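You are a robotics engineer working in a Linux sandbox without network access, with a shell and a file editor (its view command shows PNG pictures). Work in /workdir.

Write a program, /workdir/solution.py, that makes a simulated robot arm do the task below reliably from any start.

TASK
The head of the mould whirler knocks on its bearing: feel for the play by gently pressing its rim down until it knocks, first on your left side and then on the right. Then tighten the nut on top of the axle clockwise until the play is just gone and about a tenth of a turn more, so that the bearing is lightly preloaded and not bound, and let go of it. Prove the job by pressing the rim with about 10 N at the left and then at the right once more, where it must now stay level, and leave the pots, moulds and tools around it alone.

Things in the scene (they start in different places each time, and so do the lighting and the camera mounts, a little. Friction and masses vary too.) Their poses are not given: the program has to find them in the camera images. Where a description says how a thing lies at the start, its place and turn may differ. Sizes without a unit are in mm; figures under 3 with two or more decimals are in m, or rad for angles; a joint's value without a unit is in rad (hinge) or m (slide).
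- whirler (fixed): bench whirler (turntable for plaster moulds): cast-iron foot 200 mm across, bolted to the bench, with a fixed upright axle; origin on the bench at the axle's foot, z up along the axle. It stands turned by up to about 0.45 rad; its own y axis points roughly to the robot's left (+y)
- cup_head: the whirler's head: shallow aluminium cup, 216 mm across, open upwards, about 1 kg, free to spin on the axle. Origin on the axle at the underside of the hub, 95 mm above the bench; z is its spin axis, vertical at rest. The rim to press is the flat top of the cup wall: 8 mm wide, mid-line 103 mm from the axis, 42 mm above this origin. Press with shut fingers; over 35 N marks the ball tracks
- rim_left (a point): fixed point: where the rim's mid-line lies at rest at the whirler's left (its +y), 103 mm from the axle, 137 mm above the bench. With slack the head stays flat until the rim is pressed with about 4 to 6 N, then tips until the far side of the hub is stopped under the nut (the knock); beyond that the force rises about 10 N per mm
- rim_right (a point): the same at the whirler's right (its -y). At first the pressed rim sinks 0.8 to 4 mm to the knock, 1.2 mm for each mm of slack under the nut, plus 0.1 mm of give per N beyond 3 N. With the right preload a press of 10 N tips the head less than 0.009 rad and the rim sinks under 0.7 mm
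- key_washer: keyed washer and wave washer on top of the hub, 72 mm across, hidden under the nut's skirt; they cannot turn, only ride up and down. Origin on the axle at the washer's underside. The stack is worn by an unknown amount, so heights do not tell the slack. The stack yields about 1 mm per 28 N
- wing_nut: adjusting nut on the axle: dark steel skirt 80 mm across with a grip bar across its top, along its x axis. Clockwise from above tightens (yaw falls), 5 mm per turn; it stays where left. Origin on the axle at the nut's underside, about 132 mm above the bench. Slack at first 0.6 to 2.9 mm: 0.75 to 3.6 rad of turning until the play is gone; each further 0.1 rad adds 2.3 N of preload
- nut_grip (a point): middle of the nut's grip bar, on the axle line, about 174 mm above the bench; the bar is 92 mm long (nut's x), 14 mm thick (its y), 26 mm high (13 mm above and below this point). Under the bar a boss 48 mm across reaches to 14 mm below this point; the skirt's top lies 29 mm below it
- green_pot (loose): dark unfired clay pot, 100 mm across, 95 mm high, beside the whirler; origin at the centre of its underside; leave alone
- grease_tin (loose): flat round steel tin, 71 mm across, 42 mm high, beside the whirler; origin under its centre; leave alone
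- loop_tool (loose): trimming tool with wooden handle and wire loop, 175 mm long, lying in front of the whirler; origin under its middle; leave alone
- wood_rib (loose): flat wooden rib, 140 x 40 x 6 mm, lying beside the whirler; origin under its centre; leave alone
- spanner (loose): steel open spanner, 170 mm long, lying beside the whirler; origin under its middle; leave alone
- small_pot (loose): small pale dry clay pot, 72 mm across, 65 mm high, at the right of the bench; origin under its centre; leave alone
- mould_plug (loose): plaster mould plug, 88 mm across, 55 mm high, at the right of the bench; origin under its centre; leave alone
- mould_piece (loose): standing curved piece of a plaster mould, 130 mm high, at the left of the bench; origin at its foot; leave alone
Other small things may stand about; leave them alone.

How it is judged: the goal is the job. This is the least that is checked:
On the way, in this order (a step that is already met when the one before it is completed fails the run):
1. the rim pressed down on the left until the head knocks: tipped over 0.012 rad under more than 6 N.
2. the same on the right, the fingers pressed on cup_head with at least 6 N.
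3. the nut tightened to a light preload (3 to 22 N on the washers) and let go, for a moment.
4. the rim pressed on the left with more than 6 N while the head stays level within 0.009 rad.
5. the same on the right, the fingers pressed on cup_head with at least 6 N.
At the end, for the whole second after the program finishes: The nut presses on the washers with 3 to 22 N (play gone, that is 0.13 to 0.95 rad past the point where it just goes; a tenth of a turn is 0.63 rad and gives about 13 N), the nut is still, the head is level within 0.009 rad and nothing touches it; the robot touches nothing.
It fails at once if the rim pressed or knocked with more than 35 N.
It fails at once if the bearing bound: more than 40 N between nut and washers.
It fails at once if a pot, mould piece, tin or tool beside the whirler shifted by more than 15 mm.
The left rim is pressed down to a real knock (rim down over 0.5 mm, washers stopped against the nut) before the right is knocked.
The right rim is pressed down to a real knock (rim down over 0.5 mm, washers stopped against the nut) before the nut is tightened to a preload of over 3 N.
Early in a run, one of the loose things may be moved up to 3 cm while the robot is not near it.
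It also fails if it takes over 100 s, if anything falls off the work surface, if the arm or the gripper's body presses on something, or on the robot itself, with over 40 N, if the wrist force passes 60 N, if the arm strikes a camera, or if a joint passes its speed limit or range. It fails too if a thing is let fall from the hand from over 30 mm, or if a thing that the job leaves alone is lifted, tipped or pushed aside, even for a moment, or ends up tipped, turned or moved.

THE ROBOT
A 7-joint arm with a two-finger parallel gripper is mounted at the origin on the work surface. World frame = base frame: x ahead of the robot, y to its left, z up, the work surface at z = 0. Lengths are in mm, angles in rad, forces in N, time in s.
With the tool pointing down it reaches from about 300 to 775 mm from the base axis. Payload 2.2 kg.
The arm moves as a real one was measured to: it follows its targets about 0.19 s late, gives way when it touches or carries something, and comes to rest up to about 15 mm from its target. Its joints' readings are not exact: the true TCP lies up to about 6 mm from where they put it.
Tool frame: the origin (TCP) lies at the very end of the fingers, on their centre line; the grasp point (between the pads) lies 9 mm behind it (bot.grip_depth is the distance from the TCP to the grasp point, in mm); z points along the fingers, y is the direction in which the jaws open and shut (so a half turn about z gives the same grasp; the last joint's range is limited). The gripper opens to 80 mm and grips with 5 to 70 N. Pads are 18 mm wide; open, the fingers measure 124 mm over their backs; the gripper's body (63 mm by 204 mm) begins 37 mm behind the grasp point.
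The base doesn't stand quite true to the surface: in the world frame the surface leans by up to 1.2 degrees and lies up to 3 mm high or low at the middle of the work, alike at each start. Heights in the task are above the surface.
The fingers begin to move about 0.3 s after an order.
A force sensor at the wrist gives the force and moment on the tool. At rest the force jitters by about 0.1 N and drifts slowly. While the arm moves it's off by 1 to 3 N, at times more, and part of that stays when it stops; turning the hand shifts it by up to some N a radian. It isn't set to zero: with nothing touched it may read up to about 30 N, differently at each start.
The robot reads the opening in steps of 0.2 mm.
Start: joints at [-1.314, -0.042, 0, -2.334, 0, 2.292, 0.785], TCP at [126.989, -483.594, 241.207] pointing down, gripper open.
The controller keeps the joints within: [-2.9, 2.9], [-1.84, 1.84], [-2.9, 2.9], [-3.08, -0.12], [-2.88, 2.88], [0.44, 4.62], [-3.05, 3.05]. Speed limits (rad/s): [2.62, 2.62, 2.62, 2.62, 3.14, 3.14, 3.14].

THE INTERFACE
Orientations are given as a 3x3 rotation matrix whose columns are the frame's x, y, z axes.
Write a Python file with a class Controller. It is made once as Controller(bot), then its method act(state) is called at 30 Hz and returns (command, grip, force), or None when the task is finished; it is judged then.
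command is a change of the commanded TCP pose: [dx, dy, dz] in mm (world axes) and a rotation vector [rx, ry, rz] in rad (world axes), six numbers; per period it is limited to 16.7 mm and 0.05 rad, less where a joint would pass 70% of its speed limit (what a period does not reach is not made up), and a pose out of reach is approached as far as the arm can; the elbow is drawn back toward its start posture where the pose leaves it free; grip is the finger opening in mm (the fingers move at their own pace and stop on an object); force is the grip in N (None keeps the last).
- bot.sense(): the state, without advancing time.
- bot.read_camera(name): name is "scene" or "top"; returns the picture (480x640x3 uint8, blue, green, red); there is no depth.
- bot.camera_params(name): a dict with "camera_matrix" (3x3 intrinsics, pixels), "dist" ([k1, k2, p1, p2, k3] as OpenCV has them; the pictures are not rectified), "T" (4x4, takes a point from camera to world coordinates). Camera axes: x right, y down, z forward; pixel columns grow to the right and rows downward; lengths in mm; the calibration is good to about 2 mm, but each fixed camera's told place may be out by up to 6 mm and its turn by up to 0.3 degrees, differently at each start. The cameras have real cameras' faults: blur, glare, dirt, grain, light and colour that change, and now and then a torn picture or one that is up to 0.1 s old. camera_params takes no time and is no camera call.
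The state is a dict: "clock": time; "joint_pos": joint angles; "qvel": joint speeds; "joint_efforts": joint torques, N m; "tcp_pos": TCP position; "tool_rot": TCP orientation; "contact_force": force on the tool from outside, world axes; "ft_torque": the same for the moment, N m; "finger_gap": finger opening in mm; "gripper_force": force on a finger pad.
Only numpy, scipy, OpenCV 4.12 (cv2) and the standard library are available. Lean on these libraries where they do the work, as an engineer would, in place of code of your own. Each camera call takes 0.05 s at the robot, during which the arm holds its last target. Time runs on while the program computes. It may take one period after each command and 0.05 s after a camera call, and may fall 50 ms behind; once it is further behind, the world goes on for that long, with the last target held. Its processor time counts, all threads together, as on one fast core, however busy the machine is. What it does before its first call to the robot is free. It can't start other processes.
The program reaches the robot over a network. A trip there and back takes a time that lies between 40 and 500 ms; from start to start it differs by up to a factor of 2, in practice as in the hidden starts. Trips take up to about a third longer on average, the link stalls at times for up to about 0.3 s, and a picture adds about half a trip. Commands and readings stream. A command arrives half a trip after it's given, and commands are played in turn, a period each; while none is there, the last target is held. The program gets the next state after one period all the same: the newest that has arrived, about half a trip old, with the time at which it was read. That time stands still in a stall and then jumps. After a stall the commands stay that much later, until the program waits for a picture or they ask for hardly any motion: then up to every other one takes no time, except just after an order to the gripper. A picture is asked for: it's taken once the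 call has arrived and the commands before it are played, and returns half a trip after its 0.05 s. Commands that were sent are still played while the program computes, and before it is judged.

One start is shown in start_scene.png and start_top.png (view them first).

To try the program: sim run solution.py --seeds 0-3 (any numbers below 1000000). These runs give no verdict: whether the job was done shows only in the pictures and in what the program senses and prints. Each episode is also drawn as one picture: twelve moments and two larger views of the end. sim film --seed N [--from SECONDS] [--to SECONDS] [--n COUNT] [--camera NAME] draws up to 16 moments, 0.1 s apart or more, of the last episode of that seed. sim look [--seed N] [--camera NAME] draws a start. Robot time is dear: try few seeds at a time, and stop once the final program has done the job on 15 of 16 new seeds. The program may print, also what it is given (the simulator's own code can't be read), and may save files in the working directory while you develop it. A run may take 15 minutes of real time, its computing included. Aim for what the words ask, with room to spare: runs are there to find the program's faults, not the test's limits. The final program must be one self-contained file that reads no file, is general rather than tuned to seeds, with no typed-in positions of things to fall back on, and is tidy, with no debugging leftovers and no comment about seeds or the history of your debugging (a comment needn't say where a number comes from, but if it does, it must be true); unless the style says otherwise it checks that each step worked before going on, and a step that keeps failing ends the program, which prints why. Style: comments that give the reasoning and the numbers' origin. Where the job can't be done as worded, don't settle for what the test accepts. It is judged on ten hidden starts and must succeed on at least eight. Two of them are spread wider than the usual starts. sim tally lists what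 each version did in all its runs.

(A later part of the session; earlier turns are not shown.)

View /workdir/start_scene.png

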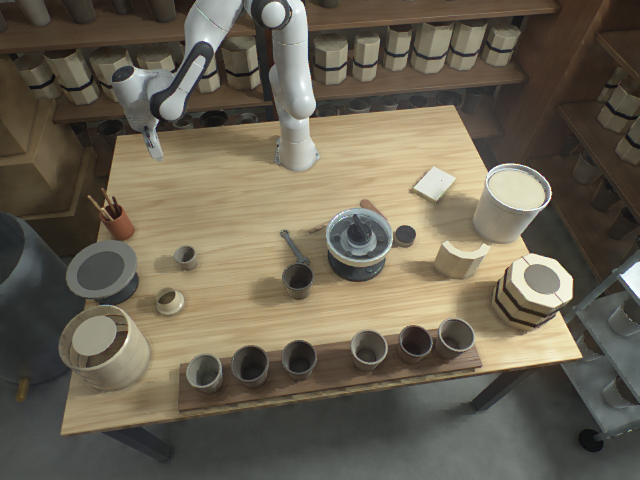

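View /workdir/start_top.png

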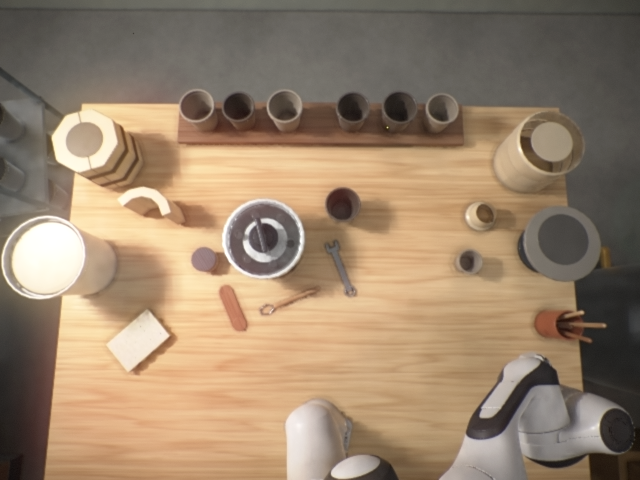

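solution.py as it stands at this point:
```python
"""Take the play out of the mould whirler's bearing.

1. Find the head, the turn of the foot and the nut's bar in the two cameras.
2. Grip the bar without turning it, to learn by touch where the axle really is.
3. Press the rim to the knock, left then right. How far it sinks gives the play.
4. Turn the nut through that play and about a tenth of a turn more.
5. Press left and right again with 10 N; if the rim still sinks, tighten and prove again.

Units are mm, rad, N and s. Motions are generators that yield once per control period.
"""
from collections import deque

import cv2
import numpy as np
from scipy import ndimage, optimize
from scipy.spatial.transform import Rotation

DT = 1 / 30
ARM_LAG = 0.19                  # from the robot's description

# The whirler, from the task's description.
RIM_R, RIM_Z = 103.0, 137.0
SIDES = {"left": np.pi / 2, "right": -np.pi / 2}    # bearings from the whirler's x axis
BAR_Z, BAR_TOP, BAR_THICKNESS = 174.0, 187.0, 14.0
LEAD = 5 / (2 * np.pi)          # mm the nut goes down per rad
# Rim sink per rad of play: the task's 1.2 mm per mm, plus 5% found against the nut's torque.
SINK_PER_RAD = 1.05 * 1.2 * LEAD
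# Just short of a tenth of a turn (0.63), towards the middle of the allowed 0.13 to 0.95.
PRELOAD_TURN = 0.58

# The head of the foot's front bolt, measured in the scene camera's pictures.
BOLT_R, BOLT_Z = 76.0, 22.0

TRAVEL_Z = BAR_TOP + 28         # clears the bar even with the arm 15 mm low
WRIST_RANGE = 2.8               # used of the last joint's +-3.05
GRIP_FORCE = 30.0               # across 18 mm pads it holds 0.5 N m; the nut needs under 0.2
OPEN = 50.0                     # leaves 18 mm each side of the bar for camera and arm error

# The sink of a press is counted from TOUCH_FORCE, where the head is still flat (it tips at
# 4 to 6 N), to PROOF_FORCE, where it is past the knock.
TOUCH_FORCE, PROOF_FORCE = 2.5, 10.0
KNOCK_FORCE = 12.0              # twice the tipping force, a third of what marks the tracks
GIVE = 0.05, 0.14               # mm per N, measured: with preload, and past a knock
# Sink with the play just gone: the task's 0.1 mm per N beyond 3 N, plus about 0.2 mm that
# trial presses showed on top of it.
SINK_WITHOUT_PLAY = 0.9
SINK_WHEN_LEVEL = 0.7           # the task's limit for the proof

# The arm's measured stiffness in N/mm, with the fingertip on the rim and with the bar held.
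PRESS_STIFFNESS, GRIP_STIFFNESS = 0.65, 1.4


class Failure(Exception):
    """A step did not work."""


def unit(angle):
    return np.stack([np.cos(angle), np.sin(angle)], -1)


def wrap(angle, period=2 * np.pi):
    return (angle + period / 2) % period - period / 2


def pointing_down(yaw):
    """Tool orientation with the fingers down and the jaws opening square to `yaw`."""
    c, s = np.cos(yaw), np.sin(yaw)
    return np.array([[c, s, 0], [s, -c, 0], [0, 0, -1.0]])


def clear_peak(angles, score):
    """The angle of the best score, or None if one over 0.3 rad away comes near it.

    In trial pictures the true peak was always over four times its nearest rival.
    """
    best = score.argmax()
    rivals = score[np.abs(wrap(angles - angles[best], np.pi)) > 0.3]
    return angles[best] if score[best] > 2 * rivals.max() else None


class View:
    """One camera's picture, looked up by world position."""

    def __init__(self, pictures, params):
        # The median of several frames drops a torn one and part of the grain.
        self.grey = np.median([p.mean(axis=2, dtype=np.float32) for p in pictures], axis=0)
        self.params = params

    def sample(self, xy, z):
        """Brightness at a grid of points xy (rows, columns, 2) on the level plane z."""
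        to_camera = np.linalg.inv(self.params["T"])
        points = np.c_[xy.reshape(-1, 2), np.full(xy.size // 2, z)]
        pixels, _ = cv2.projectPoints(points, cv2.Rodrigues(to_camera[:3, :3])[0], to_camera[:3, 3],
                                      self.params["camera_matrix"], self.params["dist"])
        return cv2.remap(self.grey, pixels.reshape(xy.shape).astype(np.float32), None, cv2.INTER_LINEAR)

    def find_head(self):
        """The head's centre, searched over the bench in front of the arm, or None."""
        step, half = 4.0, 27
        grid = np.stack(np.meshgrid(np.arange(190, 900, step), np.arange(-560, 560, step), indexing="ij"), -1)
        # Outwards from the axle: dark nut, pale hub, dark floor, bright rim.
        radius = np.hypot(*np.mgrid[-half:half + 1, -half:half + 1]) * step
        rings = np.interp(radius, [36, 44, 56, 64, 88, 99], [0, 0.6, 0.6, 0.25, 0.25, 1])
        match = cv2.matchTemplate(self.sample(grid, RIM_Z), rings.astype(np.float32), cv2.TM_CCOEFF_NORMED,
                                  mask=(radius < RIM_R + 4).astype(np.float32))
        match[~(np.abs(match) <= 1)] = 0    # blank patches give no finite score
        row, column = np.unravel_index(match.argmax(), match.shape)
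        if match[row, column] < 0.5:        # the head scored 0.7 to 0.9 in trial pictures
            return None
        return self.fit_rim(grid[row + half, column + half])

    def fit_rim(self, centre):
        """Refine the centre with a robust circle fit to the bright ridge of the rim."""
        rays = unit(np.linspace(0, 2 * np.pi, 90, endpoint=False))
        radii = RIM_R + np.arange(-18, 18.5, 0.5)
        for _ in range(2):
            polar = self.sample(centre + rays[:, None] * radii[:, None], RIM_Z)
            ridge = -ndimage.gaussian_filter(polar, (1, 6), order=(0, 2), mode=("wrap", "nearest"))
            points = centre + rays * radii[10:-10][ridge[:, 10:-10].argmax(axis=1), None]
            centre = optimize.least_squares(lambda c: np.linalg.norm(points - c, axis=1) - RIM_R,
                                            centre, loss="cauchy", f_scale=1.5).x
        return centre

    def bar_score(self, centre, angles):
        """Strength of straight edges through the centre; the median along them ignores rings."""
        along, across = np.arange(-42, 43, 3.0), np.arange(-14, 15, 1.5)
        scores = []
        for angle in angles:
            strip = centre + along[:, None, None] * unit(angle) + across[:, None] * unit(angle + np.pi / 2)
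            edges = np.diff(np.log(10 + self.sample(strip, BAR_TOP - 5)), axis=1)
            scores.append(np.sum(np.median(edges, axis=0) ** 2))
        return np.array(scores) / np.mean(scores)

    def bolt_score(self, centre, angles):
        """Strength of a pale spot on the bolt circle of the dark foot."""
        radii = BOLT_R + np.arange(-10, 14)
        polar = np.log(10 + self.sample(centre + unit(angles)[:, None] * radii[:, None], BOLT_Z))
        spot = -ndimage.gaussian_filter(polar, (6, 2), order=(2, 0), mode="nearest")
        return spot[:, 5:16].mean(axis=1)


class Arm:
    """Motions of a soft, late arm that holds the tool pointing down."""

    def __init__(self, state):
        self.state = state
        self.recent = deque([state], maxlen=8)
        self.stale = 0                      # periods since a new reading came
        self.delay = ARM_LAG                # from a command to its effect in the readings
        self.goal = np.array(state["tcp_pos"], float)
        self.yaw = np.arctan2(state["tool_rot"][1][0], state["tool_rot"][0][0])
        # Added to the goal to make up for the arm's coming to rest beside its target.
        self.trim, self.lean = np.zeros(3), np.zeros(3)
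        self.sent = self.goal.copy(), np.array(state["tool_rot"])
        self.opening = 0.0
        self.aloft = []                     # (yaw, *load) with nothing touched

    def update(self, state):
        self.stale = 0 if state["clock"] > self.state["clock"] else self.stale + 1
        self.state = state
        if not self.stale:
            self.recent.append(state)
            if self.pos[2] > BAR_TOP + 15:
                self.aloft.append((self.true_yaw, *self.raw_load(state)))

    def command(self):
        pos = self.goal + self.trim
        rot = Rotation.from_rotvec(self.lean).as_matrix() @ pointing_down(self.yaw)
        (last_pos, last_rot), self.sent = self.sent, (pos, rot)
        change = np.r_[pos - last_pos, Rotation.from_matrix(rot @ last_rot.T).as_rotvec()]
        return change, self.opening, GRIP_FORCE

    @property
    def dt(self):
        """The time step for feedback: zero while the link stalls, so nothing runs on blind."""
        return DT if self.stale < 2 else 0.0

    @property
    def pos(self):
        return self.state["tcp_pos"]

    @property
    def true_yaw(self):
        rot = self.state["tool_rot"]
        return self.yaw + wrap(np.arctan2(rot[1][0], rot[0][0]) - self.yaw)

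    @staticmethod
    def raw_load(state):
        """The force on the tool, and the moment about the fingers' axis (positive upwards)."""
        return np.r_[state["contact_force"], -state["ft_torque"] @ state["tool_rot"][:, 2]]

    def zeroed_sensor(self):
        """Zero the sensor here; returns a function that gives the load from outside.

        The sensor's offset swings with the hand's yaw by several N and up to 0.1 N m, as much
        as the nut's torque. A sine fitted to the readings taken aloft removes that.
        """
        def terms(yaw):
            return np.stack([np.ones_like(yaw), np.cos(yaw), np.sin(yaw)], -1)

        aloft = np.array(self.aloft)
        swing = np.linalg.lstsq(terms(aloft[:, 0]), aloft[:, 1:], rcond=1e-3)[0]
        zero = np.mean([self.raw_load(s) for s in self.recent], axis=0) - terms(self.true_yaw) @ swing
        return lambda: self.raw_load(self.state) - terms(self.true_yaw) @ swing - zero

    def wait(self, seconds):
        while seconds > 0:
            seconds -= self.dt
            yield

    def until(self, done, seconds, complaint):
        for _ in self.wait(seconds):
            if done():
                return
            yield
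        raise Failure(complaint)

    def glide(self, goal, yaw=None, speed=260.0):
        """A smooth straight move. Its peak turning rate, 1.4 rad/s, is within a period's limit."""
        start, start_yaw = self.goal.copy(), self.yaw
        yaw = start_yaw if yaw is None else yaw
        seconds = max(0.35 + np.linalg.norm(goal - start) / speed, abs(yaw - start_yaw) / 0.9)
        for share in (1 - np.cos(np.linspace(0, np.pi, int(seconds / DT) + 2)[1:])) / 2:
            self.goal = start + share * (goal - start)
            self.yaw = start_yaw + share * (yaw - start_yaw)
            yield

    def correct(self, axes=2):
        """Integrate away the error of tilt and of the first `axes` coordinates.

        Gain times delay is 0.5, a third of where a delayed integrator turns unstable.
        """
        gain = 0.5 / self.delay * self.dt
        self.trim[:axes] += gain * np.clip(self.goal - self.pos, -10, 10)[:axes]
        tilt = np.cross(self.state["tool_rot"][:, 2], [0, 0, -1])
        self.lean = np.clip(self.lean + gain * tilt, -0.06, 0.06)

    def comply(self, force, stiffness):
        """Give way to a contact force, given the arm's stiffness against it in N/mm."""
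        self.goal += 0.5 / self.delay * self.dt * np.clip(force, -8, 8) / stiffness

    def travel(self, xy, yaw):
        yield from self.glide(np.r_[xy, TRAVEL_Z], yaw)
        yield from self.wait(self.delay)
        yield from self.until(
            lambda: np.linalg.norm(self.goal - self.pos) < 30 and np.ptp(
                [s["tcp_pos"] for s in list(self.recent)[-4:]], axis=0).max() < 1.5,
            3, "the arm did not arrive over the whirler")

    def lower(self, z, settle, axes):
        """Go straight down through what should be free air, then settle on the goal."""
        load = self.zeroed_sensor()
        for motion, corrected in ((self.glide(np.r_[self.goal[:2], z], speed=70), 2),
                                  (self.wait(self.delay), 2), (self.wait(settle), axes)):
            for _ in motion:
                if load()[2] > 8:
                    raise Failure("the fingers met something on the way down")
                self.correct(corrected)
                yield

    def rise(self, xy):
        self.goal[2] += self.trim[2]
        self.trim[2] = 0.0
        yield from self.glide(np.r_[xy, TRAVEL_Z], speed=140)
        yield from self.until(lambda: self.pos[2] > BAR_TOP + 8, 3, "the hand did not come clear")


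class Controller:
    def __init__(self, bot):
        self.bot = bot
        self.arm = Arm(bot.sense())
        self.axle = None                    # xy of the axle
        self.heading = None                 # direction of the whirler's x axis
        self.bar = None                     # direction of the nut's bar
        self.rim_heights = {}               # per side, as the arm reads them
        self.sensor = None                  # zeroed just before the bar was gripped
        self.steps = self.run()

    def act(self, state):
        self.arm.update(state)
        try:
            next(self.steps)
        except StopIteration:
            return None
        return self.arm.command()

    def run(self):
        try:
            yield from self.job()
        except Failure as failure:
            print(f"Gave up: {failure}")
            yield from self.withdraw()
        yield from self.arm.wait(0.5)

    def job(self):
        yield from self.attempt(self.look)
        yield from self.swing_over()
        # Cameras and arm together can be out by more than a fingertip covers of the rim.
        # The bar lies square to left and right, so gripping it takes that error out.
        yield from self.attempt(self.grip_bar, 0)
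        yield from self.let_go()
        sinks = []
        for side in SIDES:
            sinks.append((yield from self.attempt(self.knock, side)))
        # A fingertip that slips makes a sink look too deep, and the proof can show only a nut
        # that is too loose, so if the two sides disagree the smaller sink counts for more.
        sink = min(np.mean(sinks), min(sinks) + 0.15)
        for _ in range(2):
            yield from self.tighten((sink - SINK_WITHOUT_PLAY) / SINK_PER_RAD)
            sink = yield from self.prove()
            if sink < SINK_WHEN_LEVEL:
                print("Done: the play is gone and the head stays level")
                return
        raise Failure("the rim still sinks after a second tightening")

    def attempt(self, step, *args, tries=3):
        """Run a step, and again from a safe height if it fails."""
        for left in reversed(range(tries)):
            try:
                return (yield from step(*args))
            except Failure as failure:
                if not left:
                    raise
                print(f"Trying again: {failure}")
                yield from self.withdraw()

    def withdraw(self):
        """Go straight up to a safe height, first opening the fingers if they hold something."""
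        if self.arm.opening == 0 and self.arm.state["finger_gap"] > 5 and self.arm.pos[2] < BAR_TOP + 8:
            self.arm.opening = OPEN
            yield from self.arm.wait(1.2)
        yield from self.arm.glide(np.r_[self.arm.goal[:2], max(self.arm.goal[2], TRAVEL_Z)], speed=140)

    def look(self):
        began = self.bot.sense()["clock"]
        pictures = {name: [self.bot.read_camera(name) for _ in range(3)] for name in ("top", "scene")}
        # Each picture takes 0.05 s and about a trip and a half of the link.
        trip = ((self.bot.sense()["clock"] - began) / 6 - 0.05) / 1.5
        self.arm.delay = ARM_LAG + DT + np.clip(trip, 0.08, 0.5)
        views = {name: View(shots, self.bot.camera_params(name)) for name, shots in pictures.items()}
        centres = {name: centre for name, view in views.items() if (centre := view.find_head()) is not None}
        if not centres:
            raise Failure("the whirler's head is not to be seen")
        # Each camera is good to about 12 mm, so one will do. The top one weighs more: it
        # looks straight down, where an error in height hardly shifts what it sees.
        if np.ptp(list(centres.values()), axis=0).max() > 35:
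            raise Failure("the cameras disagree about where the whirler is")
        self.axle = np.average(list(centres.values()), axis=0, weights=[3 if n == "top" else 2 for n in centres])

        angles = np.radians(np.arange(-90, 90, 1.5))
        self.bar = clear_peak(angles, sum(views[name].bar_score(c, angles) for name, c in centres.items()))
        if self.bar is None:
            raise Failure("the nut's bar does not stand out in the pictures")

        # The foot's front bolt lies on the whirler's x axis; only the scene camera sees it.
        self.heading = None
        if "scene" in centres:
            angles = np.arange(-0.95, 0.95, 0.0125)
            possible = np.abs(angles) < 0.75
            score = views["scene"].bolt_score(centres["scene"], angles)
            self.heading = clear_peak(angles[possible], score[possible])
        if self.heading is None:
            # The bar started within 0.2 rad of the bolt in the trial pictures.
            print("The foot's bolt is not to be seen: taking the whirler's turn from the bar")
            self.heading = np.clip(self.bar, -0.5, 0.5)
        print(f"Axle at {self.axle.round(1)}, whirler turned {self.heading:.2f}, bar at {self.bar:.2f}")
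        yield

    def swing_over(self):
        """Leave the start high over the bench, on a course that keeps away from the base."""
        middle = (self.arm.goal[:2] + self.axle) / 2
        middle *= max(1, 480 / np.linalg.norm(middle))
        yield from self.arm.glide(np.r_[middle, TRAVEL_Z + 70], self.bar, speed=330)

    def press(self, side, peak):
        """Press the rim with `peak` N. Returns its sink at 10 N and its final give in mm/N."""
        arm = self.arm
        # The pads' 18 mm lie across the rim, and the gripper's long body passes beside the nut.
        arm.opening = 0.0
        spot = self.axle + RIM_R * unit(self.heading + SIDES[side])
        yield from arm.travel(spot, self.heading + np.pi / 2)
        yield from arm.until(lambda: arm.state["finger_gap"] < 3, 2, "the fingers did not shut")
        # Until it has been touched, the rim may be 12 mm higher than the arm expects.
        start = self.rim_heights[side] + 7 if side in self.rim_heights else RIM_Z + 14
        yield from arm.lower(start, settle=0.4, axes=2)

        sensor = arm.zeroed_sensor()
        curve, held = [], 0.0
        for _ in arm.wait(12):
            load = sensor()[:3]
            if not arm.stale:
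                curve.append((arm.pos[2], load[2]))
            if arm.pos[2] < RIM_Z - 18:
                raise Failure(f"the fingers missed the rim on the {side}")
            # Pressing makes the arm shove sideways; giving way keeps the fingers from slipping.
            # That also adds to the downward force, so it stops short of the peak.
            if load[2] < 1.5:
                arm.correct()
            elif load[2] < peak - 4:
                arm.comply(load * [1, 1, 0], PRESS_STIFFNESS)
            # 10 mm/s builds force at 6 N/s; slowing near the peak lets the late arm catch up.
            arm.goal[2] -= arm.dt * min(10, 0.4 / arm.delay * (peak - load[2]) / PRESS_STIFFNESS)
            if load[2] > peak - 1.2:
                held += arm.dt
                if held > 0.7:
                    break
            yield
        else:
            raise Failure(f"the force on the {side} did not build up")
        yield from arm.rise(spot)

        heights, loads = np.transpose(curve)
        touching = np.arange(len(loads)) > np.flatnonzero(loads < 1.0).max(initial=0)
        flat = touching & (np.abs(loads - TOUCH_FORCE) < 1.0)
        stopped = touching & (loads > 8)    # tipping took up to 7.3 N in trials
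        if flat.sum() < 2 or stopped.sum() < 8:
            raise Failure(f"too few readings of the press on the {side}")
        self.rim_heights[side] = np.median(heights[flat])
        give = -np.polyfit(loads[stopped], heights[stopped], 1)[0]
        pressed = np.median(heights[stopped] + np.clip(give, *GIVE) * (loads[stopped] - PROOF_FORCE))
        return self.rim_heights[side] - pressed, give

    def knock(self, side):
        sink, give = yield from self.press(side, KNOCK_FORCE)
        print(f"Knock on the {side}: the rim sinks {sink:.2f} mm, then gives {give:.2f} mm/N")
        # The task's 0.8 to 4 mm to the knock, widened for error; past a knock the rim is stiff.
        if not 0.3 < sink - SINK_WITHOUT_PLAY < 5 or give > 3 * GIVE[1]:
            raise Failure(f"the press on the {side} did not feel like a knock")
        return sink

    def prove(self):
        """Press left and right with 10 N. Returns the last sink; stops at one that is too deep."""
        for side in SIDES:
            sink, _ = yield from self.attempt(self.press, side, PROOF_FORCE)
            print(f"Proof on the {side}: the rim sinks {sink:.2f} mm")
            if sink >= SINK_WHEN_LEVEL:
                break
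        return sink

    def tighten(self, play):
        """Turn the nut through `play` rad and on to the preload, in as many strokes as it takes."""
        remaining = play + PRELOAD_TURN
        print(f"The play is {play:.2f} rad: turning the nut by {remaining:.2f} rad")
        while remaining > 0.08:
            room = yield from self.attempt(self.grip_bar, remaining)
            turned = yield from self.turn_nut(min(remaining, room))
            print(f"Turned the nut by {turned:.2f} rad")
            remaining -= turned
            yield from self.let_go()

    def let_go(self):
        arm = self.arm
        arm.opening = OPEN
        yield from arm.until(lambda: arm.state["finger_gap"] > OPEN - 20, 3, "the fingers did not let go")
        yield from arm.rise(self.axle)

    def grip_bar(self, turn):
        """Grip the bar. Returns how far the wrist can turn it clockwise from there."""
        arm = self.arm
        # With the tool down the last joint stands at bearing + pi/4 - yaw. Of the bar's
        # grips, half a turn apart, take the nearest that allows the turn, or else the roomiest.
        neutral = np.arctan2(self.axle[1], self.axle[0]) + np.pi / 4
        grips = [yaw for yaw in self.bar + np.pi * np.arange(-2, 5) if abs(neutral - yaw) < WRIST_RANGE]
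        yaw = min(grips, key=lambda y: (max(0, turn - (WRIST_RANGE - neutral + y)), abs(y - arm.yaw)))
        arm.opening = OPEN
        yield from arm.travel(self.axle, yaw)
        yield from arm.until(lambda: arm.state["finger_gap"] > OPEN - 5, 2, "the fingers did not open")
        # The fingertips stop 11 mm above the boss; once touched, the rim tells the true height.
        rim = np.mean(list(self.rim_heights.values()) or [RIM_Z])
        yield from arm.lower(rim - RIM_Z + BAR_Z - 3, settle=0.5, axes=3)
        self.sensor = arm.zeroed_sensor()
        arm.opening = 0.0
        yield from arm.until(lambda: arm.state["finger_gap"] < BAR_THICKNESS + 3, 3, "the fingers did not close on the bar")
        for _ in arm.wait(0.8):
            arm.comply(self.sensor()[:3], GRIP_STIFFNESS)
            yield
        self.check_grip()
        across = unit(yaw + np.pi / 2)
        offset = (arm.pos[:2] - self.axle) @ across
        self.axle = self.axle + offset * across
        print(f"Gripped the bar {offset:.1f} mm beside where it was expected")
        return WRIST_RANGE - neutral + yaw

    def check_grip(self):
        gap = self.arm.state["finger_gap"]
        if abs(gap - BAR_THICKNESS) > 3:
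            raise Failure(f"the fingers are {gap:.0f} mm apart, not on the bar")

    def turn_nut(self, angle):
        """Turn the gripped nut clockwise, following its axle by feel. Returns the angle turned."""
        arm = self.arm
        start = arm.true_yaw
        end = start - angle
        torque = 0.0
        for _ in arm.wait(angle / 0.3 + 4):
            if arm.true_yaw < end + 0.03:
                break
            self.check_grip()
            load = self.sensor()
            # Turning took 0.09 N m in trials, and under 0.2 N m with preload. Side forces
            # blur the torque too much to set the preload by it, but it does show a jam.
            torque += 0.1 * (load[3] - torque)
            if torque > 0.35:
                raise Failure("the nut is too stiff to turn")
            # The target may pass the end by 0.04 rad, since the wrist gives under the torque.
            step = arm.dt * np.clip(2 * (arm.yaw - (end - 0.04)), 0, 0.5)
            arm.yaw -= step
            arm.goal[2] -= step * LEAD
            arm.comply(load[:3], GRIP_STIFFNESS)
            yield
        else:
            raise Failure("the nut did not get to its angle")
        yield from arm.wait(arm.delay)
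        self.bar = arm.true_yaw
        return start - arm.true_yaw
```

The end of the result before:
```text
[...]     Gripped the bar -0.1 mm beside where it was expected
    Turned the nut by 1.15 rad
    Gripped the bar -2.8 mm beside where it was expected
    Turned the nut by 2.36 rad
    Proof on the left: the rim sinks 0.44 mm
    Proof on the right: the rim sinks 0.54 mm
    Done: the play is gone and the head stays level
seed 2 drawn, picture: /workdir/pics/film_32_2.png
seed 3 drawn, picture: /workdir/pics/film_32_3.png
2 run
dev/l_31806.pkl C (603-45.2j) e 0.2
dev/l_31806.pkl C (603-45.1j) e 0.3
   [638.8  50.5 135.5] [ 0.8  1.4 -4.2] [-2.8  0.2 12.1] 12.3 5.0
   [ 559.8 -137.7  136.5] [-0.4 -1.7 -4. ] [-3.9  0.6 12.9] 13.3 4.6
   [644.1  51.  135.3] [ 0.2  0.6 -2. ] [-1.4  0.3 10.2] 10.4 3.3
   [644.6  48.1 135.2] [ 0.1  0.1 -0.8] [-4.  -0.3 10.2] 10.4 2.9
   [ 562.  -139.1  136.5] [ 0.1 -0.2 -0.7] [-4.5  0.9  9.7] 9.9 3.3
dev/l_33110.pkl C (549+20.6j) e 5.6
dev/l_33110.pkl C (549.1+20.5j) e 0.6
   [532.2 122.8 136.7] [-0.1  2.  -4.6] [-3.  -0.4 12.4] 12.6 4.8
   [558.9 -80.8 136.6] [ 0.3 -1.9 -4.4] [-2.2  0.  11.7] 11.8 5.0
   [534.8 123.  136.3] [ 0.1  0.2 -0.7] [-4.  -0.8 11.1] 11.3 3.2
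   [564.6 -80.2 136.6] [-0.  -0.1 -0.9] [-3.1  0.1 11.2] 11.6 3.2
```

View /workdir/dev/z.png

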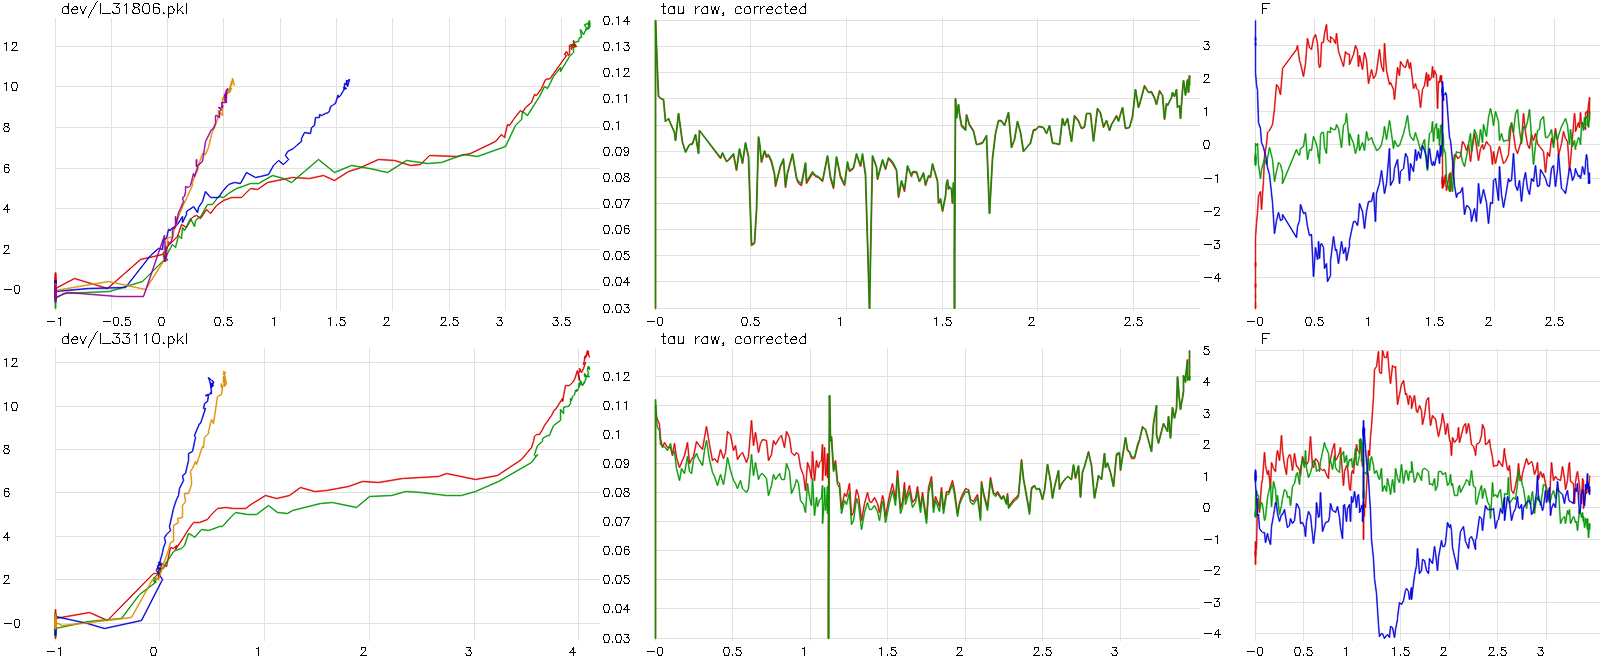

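```bash
cd /workdir; python3 - <<'E'
s=open('solution.py').read()
def R(a,b):
    global s
    assert s.count(a)==1,a
    s=s.replace(a,b)
R('''# Rim sink per rad of play: the task's 1.2 mm per mm, plus 5% found against the nut's torque.
SINK_PER_RAD = 1.05 * 1.2 * LEAD''','''# Rim sink per rad of play: the task's 1.2 mm per mm, plus 10% that the arm's readings
# showed when the rim was pressed before and after known turns of the nut.
SINK_PER_RAD = 1.1 * 1.2 * LEAD''')
R('''PRELOAD_TURN = 0.58
''','''PRELOAD_TURN = 0.58
# For a rim without play that is still a little soft: enough to bring a preload that is too
# light into the allowed range, and too little to push one that was right out of it.
TOP_UP_TURN = 0.3
''')
R('''plus about 0.2 mm that
# trial presses showed on top of it.
SINK_WITHOUT_PLAY = 0.9''','''plus about 0.1 mm that
# trial presses showed on top of it.
SINK_WITHOUT_PLAY = 0.8''')
R('''comes near it.

    In trial pictures the true peak was always over four times its nearest rival.
    """''','''reaches half of it."""''')
R("remaining = play + PRELOAD_TURN","remaining = play + PRELOAD_TURN if play > 0 else TOP_UP_TURN")
R('''        for left in reversed(range(tries)):''','''        for spare in reversed(range(tries)):''')
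R("if not left:","if not spare:")
R("# The bar lies square to left and right, so","# The bar starts nearly square to left and right, so")
R("# across 18 mm pads it holds 0.5 N m; the nut needs under 0.2","# times the pads' 18 mm is 0.5 N m; the nut needs under 0.2")
R('''        yield from arm.until(lambda: arm.state["finger_gap"] < BAR_THICKNESS + 3, 3, "the fingers did not close on the bar")''','''        yield from arm.until(lambda: arm.state["finger_gap"] < BAR_THICKNESS + 3, 3,
                             "the fingers did not close on the bar")''')
R('''        yield from self.wait(self.delay)
        yield from self.until(
            lambda: np.linalg.norm(self.goal - self.pos) < 30 and np.ptp(
                [s["tcp_pos"] for s in list(self.recent)[-4:]], axis=0).max() < 1.5,
            3, "the arm did not arrive over the whirler")
''','''        yield from self.wait(self.delay)
        yield from self.until(arrived, 3, "the arm did not arrive over the whirler")
''')
R('''    def travel(self, xy, yaw):
''','''    def travel(self, xy, yaw):
        """Move across above the nut and wait until the arm has all but stopped there."""
        def arrived():
            last = [s["tcp_pos"] for s in self.recent][-4:]
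            return np.linalg.norm(self.goal - self.pos) < 30 and np.ptp(last, axis=0).max() < 1.5

''')
R('''    def rise(self, xy):
''','''    def rise(self, xy):
        """Lift clear of the nut, undoing on the way any giving way sideways."""
''')
R('''        heights, loads = np.transpose(curve)
''','''        # Heights are the arm's measured ones, so its own softness does not enter the sink.
        heights, loads = np.transpose(curve)
''')
R("so if the two sides disagree the smaller sink counts for more.","so if the two sides disagree the smaller sink counts for more.")
open('solution.py','w').write(s)
E
sim run solution.py --seeds 100-107
```

```text
seed 100: ran (67.95 s, 0.36 s of it while the program computed)
  peaks (forces smoothed over 0.04 s; joint_speed as a share of its limit): {'wrist_N': 12.19, 'joint_speed': 0.41}
  printed:
    Axle at [582.4 104.6], whirler turned -0.43, bar at -0.42
    Gripped the bar 2.4 mm beside where it was expected
    Knock on the left: the rim sinks 4.62 mm, then gives 0.15 mm/N
    Knock on the right: the rim sinks 4.46 mm, then gives 0.13 mm/N
    The play is 3.56 rad: turning the nut by 4.14 rad
    Gripped the bar 0.1 mm beside where it was expected
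    Turned the nut by 4.14 rad
    Proof on the left: the rim sinks 0.50 mm
    Proof on the right: the rim sinks 0.44 mm
    Done: the play is gone and the head stays level
seed 101: ran (62.73 s, 0.3 s of it while the program computed)
  peaks (forces smoothed over 0.04 s; joint_speed as a share of its limit): {'wrist_N': 13.98, 'joint_speed': 0.39}
  printed:
    Axle at [594.5 -91.9], whirler turned 0.09, bar at -0.05
    Gripped the bar -5.6 mm beside where it was expected
    Knock on the left: the rim sinks 3.14 mm, then gives 0.13 mm/N
    Knock on the right: the rim sinks 3.34 mm, then gives 0.14 mm/N
    The play is 2.33 rad: turning the nut by 2.91 rad
    Gripped the bar 0.1 mm beside where it was expected
    Turned the nut by 2.90 rad
    Proof on the left: the rim sinks 0.43 mm
    Proof on the right: the rim sinks 0.55 mm
    Done: the play is gone and the head stays level
seed 102: ran (58.59 s, 0.29 s of it while the program computed)
  peaks (forces smoothed over 0.04 s; joint_speed as a share of its limit): {'wrist_N': 13.12, 'joint_speed': 0.38}
  printed:
    Axle at [477.1  36.2], whirler turned -0.20, bar at -0.13
    Gripped the bar -6.2 mm beside where it was expected
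    Knock on the left: the rim sinks 2.54 mm, then gives 0.12 mm/N
    Knock on the right: the rim sinks 2.48 mm, then gives 0.12 mm/N
    The play is 1.63 rad: turning the nut by 2.21 rad
    Gripped the bar 0.1 mm beside where it was expected
    Turned the nut by 2.20 rad
    Proof on the left: the rim sinks 0.43 mm
    Proof on the right: the rim sinks 0.46 mm
    Done: the play is gone and the head stays level
seed 103: ran (69.95 s, 0.28 s of it while the program computed)
  peaks (forces smoothed over 0.04 s; joint_speed as a share of its limit): {'wrist_N': 13.6, 'joint_speed': 0.4}
  printed:
    Axle at [640.   -6.2], whirler turned 0.39, bar at 0.26
    Gripped the bar -10.3 mm beside where it was expected
    Knock on the left: the rim sinks 4.31 mm, then gives 0.13 mm/N
    Knock on the right: the rim sinks 4.44 mm, then gives 0.16 mm/N
    The play is 3.40 rad: turning the nut by 3.98 rad
    Gripped the bar 0.1 mm beside where it was expected
    Turned the nut by 3.99 rad
    Proof on the left: the rim sinks 0.43 mm
    Proof on the right: the rim sinks 0.59 mm
    Done: the play is gone and the head stays level
seed 104: ran (62.21 s, 0.3 s of it while the program computed)
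  peaks (forces smoothed over 0.04 s; joint_speed as a share of its limit): {'wrist_N': 13.65, 'joint_speed': 0.39}
  printed:
    Axle at [532.8 135.3], whirler turned -0.36, bar at -0.45
    Gripped the bar -1.5 mm beside where it was expected
    Knock on the left: the rim sinks 3.16 mm, then gives 0.13 mm/N
    Knock on the right: the rim sinks 3.10 mm, then gives 0.12 mm/N
    The play is 2.22 rad: turning the nut by 2.80 rad
    Gripped the bar -0.0 mm beside where it was expected
    Turned the nut by 2.79 rad
    Proof on the left: the rim sinks 0.54 mm
    Proof on the right: the rim sinks 0.47 mm
    Done: the play is gone and the head stays level
seed 105: ran (65.87 s, 0.34 s of it while the program computed)
  peaks (forces smoothed over 0.04 s; joint_speed as a share of its limit): {'wrist_N': 13.11, 'joint_speed': 0.39}
  printed:
    The foot's bolt is not to be seen: taking the whirler's turn from the bar
    Axle at [585.4 189.6], whirler turned -0.03, bar at -0.03
    Gripped the bar -7.7 mm beside where it was expected
    Knock on the left: the rim sinks 3.83 mm, then gives 0.14 mm/N
    Knock on the right: the rim sinks 3.81 mm, then gives 0.13 mm/N
    The play is 2.88 rad: turning the nut by 3.46 rad
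    Gripped the bar 0.2 mm beside where it was expected
    Turned the nut by 3.46 rad
    Proof on the left: the rim sinks 0.49 mm
    Proof on the right: the rim sinks 0.47 mm
    Done: the play is gone and the head stays level
seed 106: ran (63.05 s, 0.15 s of it while the program computed)
  peaks (forces smoothed over 0.04 s; joint_speed as a share of its limit): {'wrist_N': 13.0, 'joint_speed': 0.38}
  printed:
    Axle at [591.8 -55.4], whirler turned -0.01, bar at 0.05
    Gripped the bar -3.0 mm beside where it was expected
    Knock on the left: the rim sinks 2.43 mm, then gives 0.12 mm/N
    Knock on the right: the rim sinks 2.54 mm, then gives 0.14 mm/N
    The play is 1.61 rad: turning the nut by 2.19 rad
    Gripped the bar 0.1 mm beside where it was expected
    Turned the nut by 2.19 rad
    Proof on the left: the rim sinks 0.47 mm
    Proof on the right: the rim sinks 0.56 mm
    Done: the play is gone and the head stays level
seed 107: ran (63.84 s, 0.26 s of it while the program computed)
  peaks (forces smoothed over 0.04 s; joint_speed as a share of its limit): {'wrist_N': 14.91, 'joint_speed': 0.49}
  printed:
    Axle at [514.2 -17. ], whirler turned 0.22, bar at 0.24
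    Gripped the bar -0.1 mm beside where it was expected
    Knock on the left: the rim sinks 2.01 mm, then gives 0.12 mm/N
    Knock on the right: the rim sinks 2.21 mm, then gives 0.14 mm/N
    The play is 1.24 rad: turning the nut by 1.82 rad
    Gripped the bar -0.0 mm beside where it was expected
    Turned the nut by 1.82 rad
    Proof on the left: the rim sinks 0.41 mm
    Proof on the right: the rim sinks 0.60 mm
    Done: the play is gone and the head stays level
seed 100 drawn, picture: /workdir/pics/film_40_100.png
seed 101 drawn, picture: /workdir/pics/film_40_101.png
seed 102 drawn, picture: /workdir/pics/film_40_102.png
seed 103 drawn, picture: /workdir/pics/film_40_103.png
seed 104 drawn, picture: /workdir/pics/film_40_104.png
seed 105 drawn, picture: /workdir/pics/film_40_105.png
seed 106 drawn, picture: /workdir/pics/film_40_106.png
seed 107 drawn, picture: /workdir/pics/film_40_107.png
8 run
```

```bash
cd /workdir; sim run solution.py --seeds 108-115; sim film --seed 103 --from 8 --to 68 --n 16 --camera scene; sim tally | tail -8
```

View /workdir/pics/film_40_105.png

```text
seed 108: ran (56.14 s, 0.29 s of it while the program computed)
  peaks (forces smoothed over 0.04 s; joint_speed as a share of its limit): {'wrist_N': 12.44, 'joint_speed': 0.39}
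  printed:
    Axle at [479.   35.6], whirler turned -0.13, bar at -0.26
    Gripped the bar -0.3 mm beside where it was expected
    Knock on the left: the rim sinks 2.01 mm, then gives 0.13 mm/N
    Knock on the right: the rim sinks 1.99 mm, then gives 0.12 mm/N
    The play is 1.14 rad: turning the nut by 1.72 rad
    Gripped the bar 0.1 mm beside where it was expected
    Turned the nut by 1.72 rad
    Proof on the left: the rim sinks 0.45 mm
    Proof on the right: the rim sinks 0.48 mm
    Done: the play is gone and the head stays level
seed 109: ran (65.96 s, 0.24 s of it while the program computed)
  peaks (forces smoothed over 0.04 s; joint_speed as a share of its limit): {'wrist_N': 12.68, 'joint_speed': 0.41}
  printed:
    Axle at [479.2  91.2], whirler turned -0.11, bar at -0.29
    Gripped the bar 0.5 mm beside where it was expected
    Knock on the left: the rim sinks 4.37 mm, then gives 0.13 mm/N
    Knock on the right: the rim sinks 4.29 mm, then gives 0.11 mm/N
    The play is 3.36 rad: turning the nut by 3.94 rad
    Gripped the bar 0.0 mm beside where it was expected
    Turned the nut by 3.94 rad
    Proof on the left: the rim sinks 0.47 mm
    Proof on the right: the rim sinks 0.45 mm
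    Done: the play is gone and the head stays level
seed 110: ran (64.73 s, 0.17 s of it while the program computed)
  peaks (forces smoothed over 0.04 s; joint_speed as a share of its limit): {'wrist_N': 12.56, 'joint_speed': 0.39}
  printed:
    Axle at [590.7 110.3], whirler turned 0.01, bar at 0.00
    Gripped the bar -3.5 mm beside where it was expected
    Knock on the left: the rim sinks 3.79 mm, then gives 0.13 mm/N
    Knock on the right: the rim sinks 3.92 mm, then gives 0.13 mm/N
    The play is 2.91 rad: turning the nut by 3.49 rad
    Gripped the bar 0.2 mm beside where it was expected
    Turned the nut by 3.49 rad
    Proof on the left: the rim sinks 0.46 mm
    Proof on the right: the rim sinks 0.50 mm
    Done: the play is gone and the head stays level
seed 111: ran (65.91 s, 0.18 s of it while the program computed)
  peaks (forces smoothed over 0.04 s; joint_speed as a share of its limit): {'wrist_N': 12.47, 'joint_speed': 0.4}
  printed:
    Axle at [476.8  13. ], whirler turned 0.17, bar at 0.18
    Gripped the bar -1.0 mm beside where it was expected
    Knock on the left: the rim sinks 4.33 mm, then gives 0.11 mm/N
    Knock on the right: the rim sinks 4.45 mm, then gives 0.12 mm/N
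    The play is 3.42 rad: turning the nut by 4.00 rad
    Gripped the bar 0.0 mm beside where it was expected
    Turned the nut by 4.00 rad
    Proof on the left: the rim sinks 0.39 mm
    Proof on the right: the rim sinks 0.48 mm
    Done: the play is gone and the head stays level
seed 112: ran (68.43 s, 0.33 s of it while the program computed)
  peaks (forces smoothed over 0.04 s; joint_speed as a share of its limit): {'wrist_N': 12.73, 'joint_speed': 0.4}
  printed:
    Axle at [622.1 187.9], whirler turned -0.45, bar at -0.52
    Gripped the bar -3.9 mm beside where it was expected
    Knock on the left: the rim sinks 4.46 mm, then gives 0.15 mm/N
    Knock on the right: the rim sinks 4.31 mm, then gives 0.13 mm/N
    The play is 3.41 rad: turning the nut by 3.99 rad
    Gripped the bar 0.1 mm beside where it was expected
    Turned the nut by 3.99 rad
    Proof on the left: the rim sinks 0.55 mm
    Proof on the right: the rim sinks 0.45 mm
    Done: the play is gone and the head stays level
seed 113: ran (59.19 s, 0.23 s of it while the program computed)
  peaks (forces smoothed over 0.04 s; joint_speed as a share of its limit): {'wrist_N': 15.34, 'joint_speed': 0.39}
  printed:
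    Axle at [514.5 -45.9], whirler turned 0.12, bar at -0.05
    Gripped the bar -6.7 mm beside where it was expected
    Knock on the left: the rim sinks 2.30 mm, then gives 0.12 mm/N
    Knock on the right: the rim sinks 2.45 mm, then gives 0.14 mm/N
    The play is 1.50 rad: turning the nut by 2.08 rad
    Gripped the bar 0.0 mm beside where it was expected
    Turned the nut by 2.07 rad
    Proof on the left: the rim sinks 0.38 mm
    Proof on the right: the rim sinks 0.49 mm
    Done: the play is gone and the head stays level
seed 114: ran (66.21 s, 0.27 s of it while the program computed)
  peaks (forces smoothed over 0.04 s; joint_speed as a share of its limit): {'wrist_N': 13.46, 'joint_speed': 0.41}
  printed:
    Axle at [455.7 -36.9], whirler turned 0.22, bar at 0.10
    Gripped the bar -3.5 mm beside where it was expected
    Knock on the left: the rim sinks 4.45 mm, then gives 0.12 mm/N
    Knock on the right: the rim sinks 4.66 mm, then gives 0.13 mm/N
    The play is 3.57 rad: turning the nut by 4.15 rad
    Gripped the bar 0.0 mm beside where it was expected
    Turned the nut by 4.15 rad
    Proof on the left: the rim sinks 0.37 mm
    Proof on the right: the rim sinks 0.47 mm
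    Done: the play is gone and the head stays level
seed 115: ran (65.24 s, 0.29 s of it while the program computed)
  peaks (forces smoothed over 0.04 s; joint_speed as a share of its limit): {'wrist_N': 13.48, 'joint_speed': 0.4}
  printed:
    Axle at [548.  -36.9], whirler turned 0.32, bar at 0.34
    Gripped the bar -3.1 mm beside where it was expected
    Knock on the left: the rim sinks 3.94 mm, then gives 0.12 mm/N
    Knock on the right: the rim sinks 4.14 mm, then gives 0.14 mm/N
    The play is 3.09 rad: turning the nut by 3.67 rad
    Gripped the bar -0.0 mm beside where it was expected
    Turned the nut by 3.66 rad
    Proof on the left: the rim sinks 0.35 mm
    Proof on the right: the rim sinks 0.51 mm
    Done: the play is gone and the head stays level
seed 108 drawn, picture: /workdir/pics/film_48_108.png
seed 109 drawn, picture: /workdir/pics/film_48_109.png
seed 110 drawn, picture: /workdir/pics/film_48_110.png
seed 111 drawn, picture: /workdir/pics/film_48_111.png
seed 112 drawn, picture: /workdir/pics/film_48_112.png
seed 113 drawn, picture: /workdir/pics/film_48_113.png
seed 114 drawn, picture: /workdir/pics/film_48_114.png
seed 115 drawn, picture: /workdir/pics/film_48_115.png
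8 run
picture: /workdir/pics/part_0_103.png
version 3, dev/e1.py: 1 runs, on seeds 0; peak wrist force 18 N, highest fall 0 mm, largest shift of a thing to be left alone 0 mm
version 4, dev/e2.py: 1 runs, on seeds 0; peak wrist force 16 N, highest fall 0 mm, largest shift of a thing to be left alone 0 mm
version 5, dev/e3.py: 3 runs, on seeds 1-3; peak wrist force 26 N, highest fall 0 mm, largest shift of a thing to be left alone 0 mm
version 6, dev/e3.py: 4 runs, on seeds 1-4; peak wrist force 26 N, highest fall 0 mm, largest shift of a thing to be left alone 0 mm
version 7, dev/e4.py: 1 runs, on seeds 2; peak wrist force 24 N, highest fall 0 mm, largest shift of a thing to be left alone 0 mm
version 8, dev/e5.py: 6 runs, on seeds 20-25; peak wrist force 15 N, highest fall 0 mm, largest shift of a thing to be left alone 0 mm
version 9, dev/e6.py: 2 runs, on seeds 2-3; peak wrist force 14 N, highest fall 0 mm, largest shift of a thing to be left alone 0 mm
version 10, solution.py as it stands: 16 runs, on seeds 100-115; peak wrist force 15 N, highest fall 0 mm, largest shift of a thing to be left alone 0 mm
```

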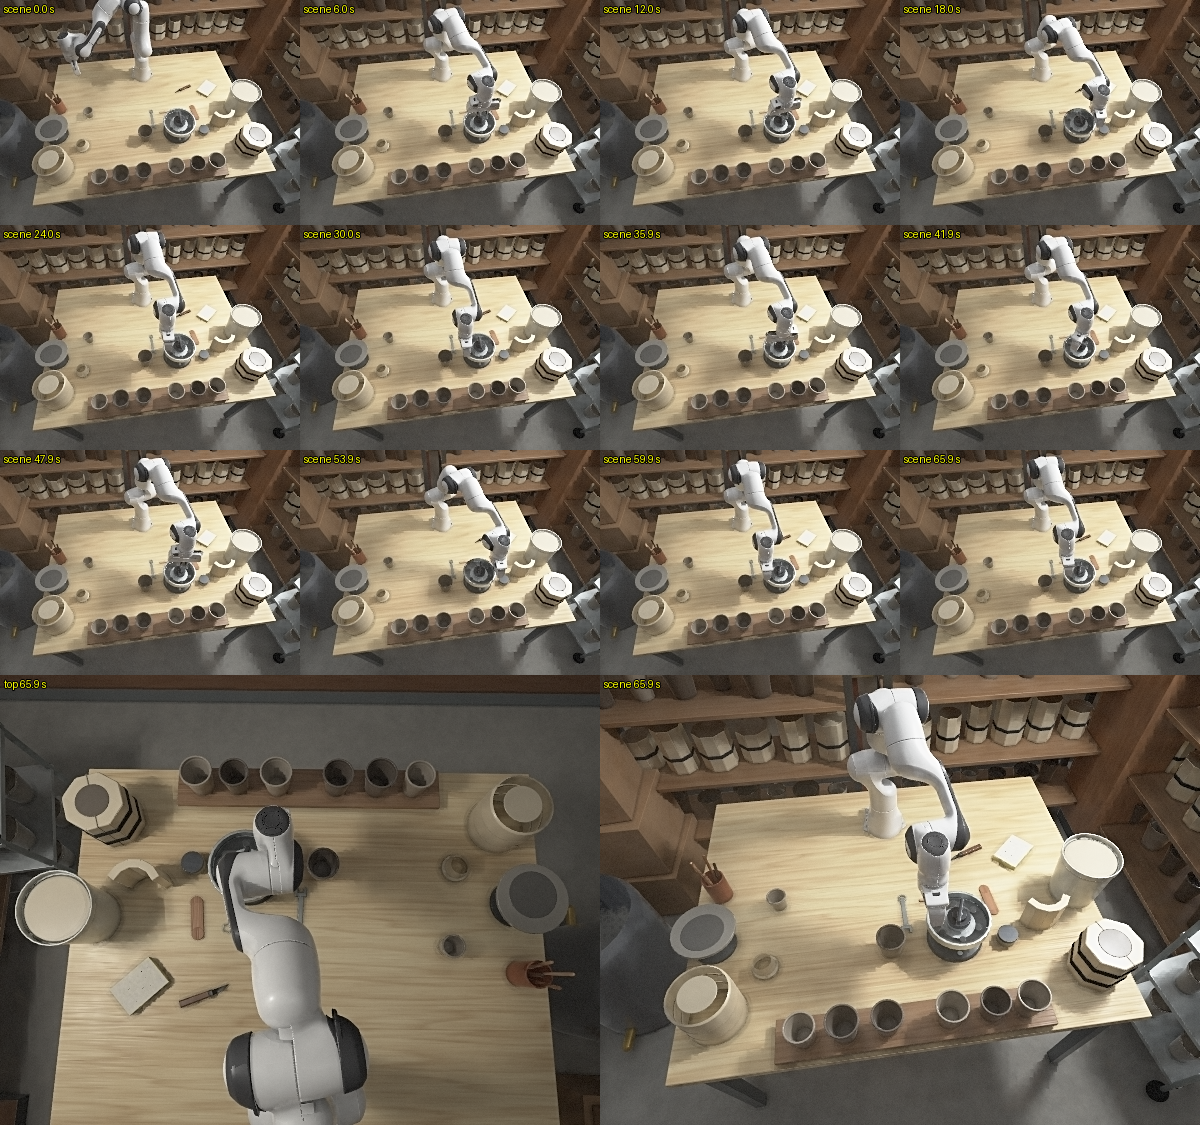

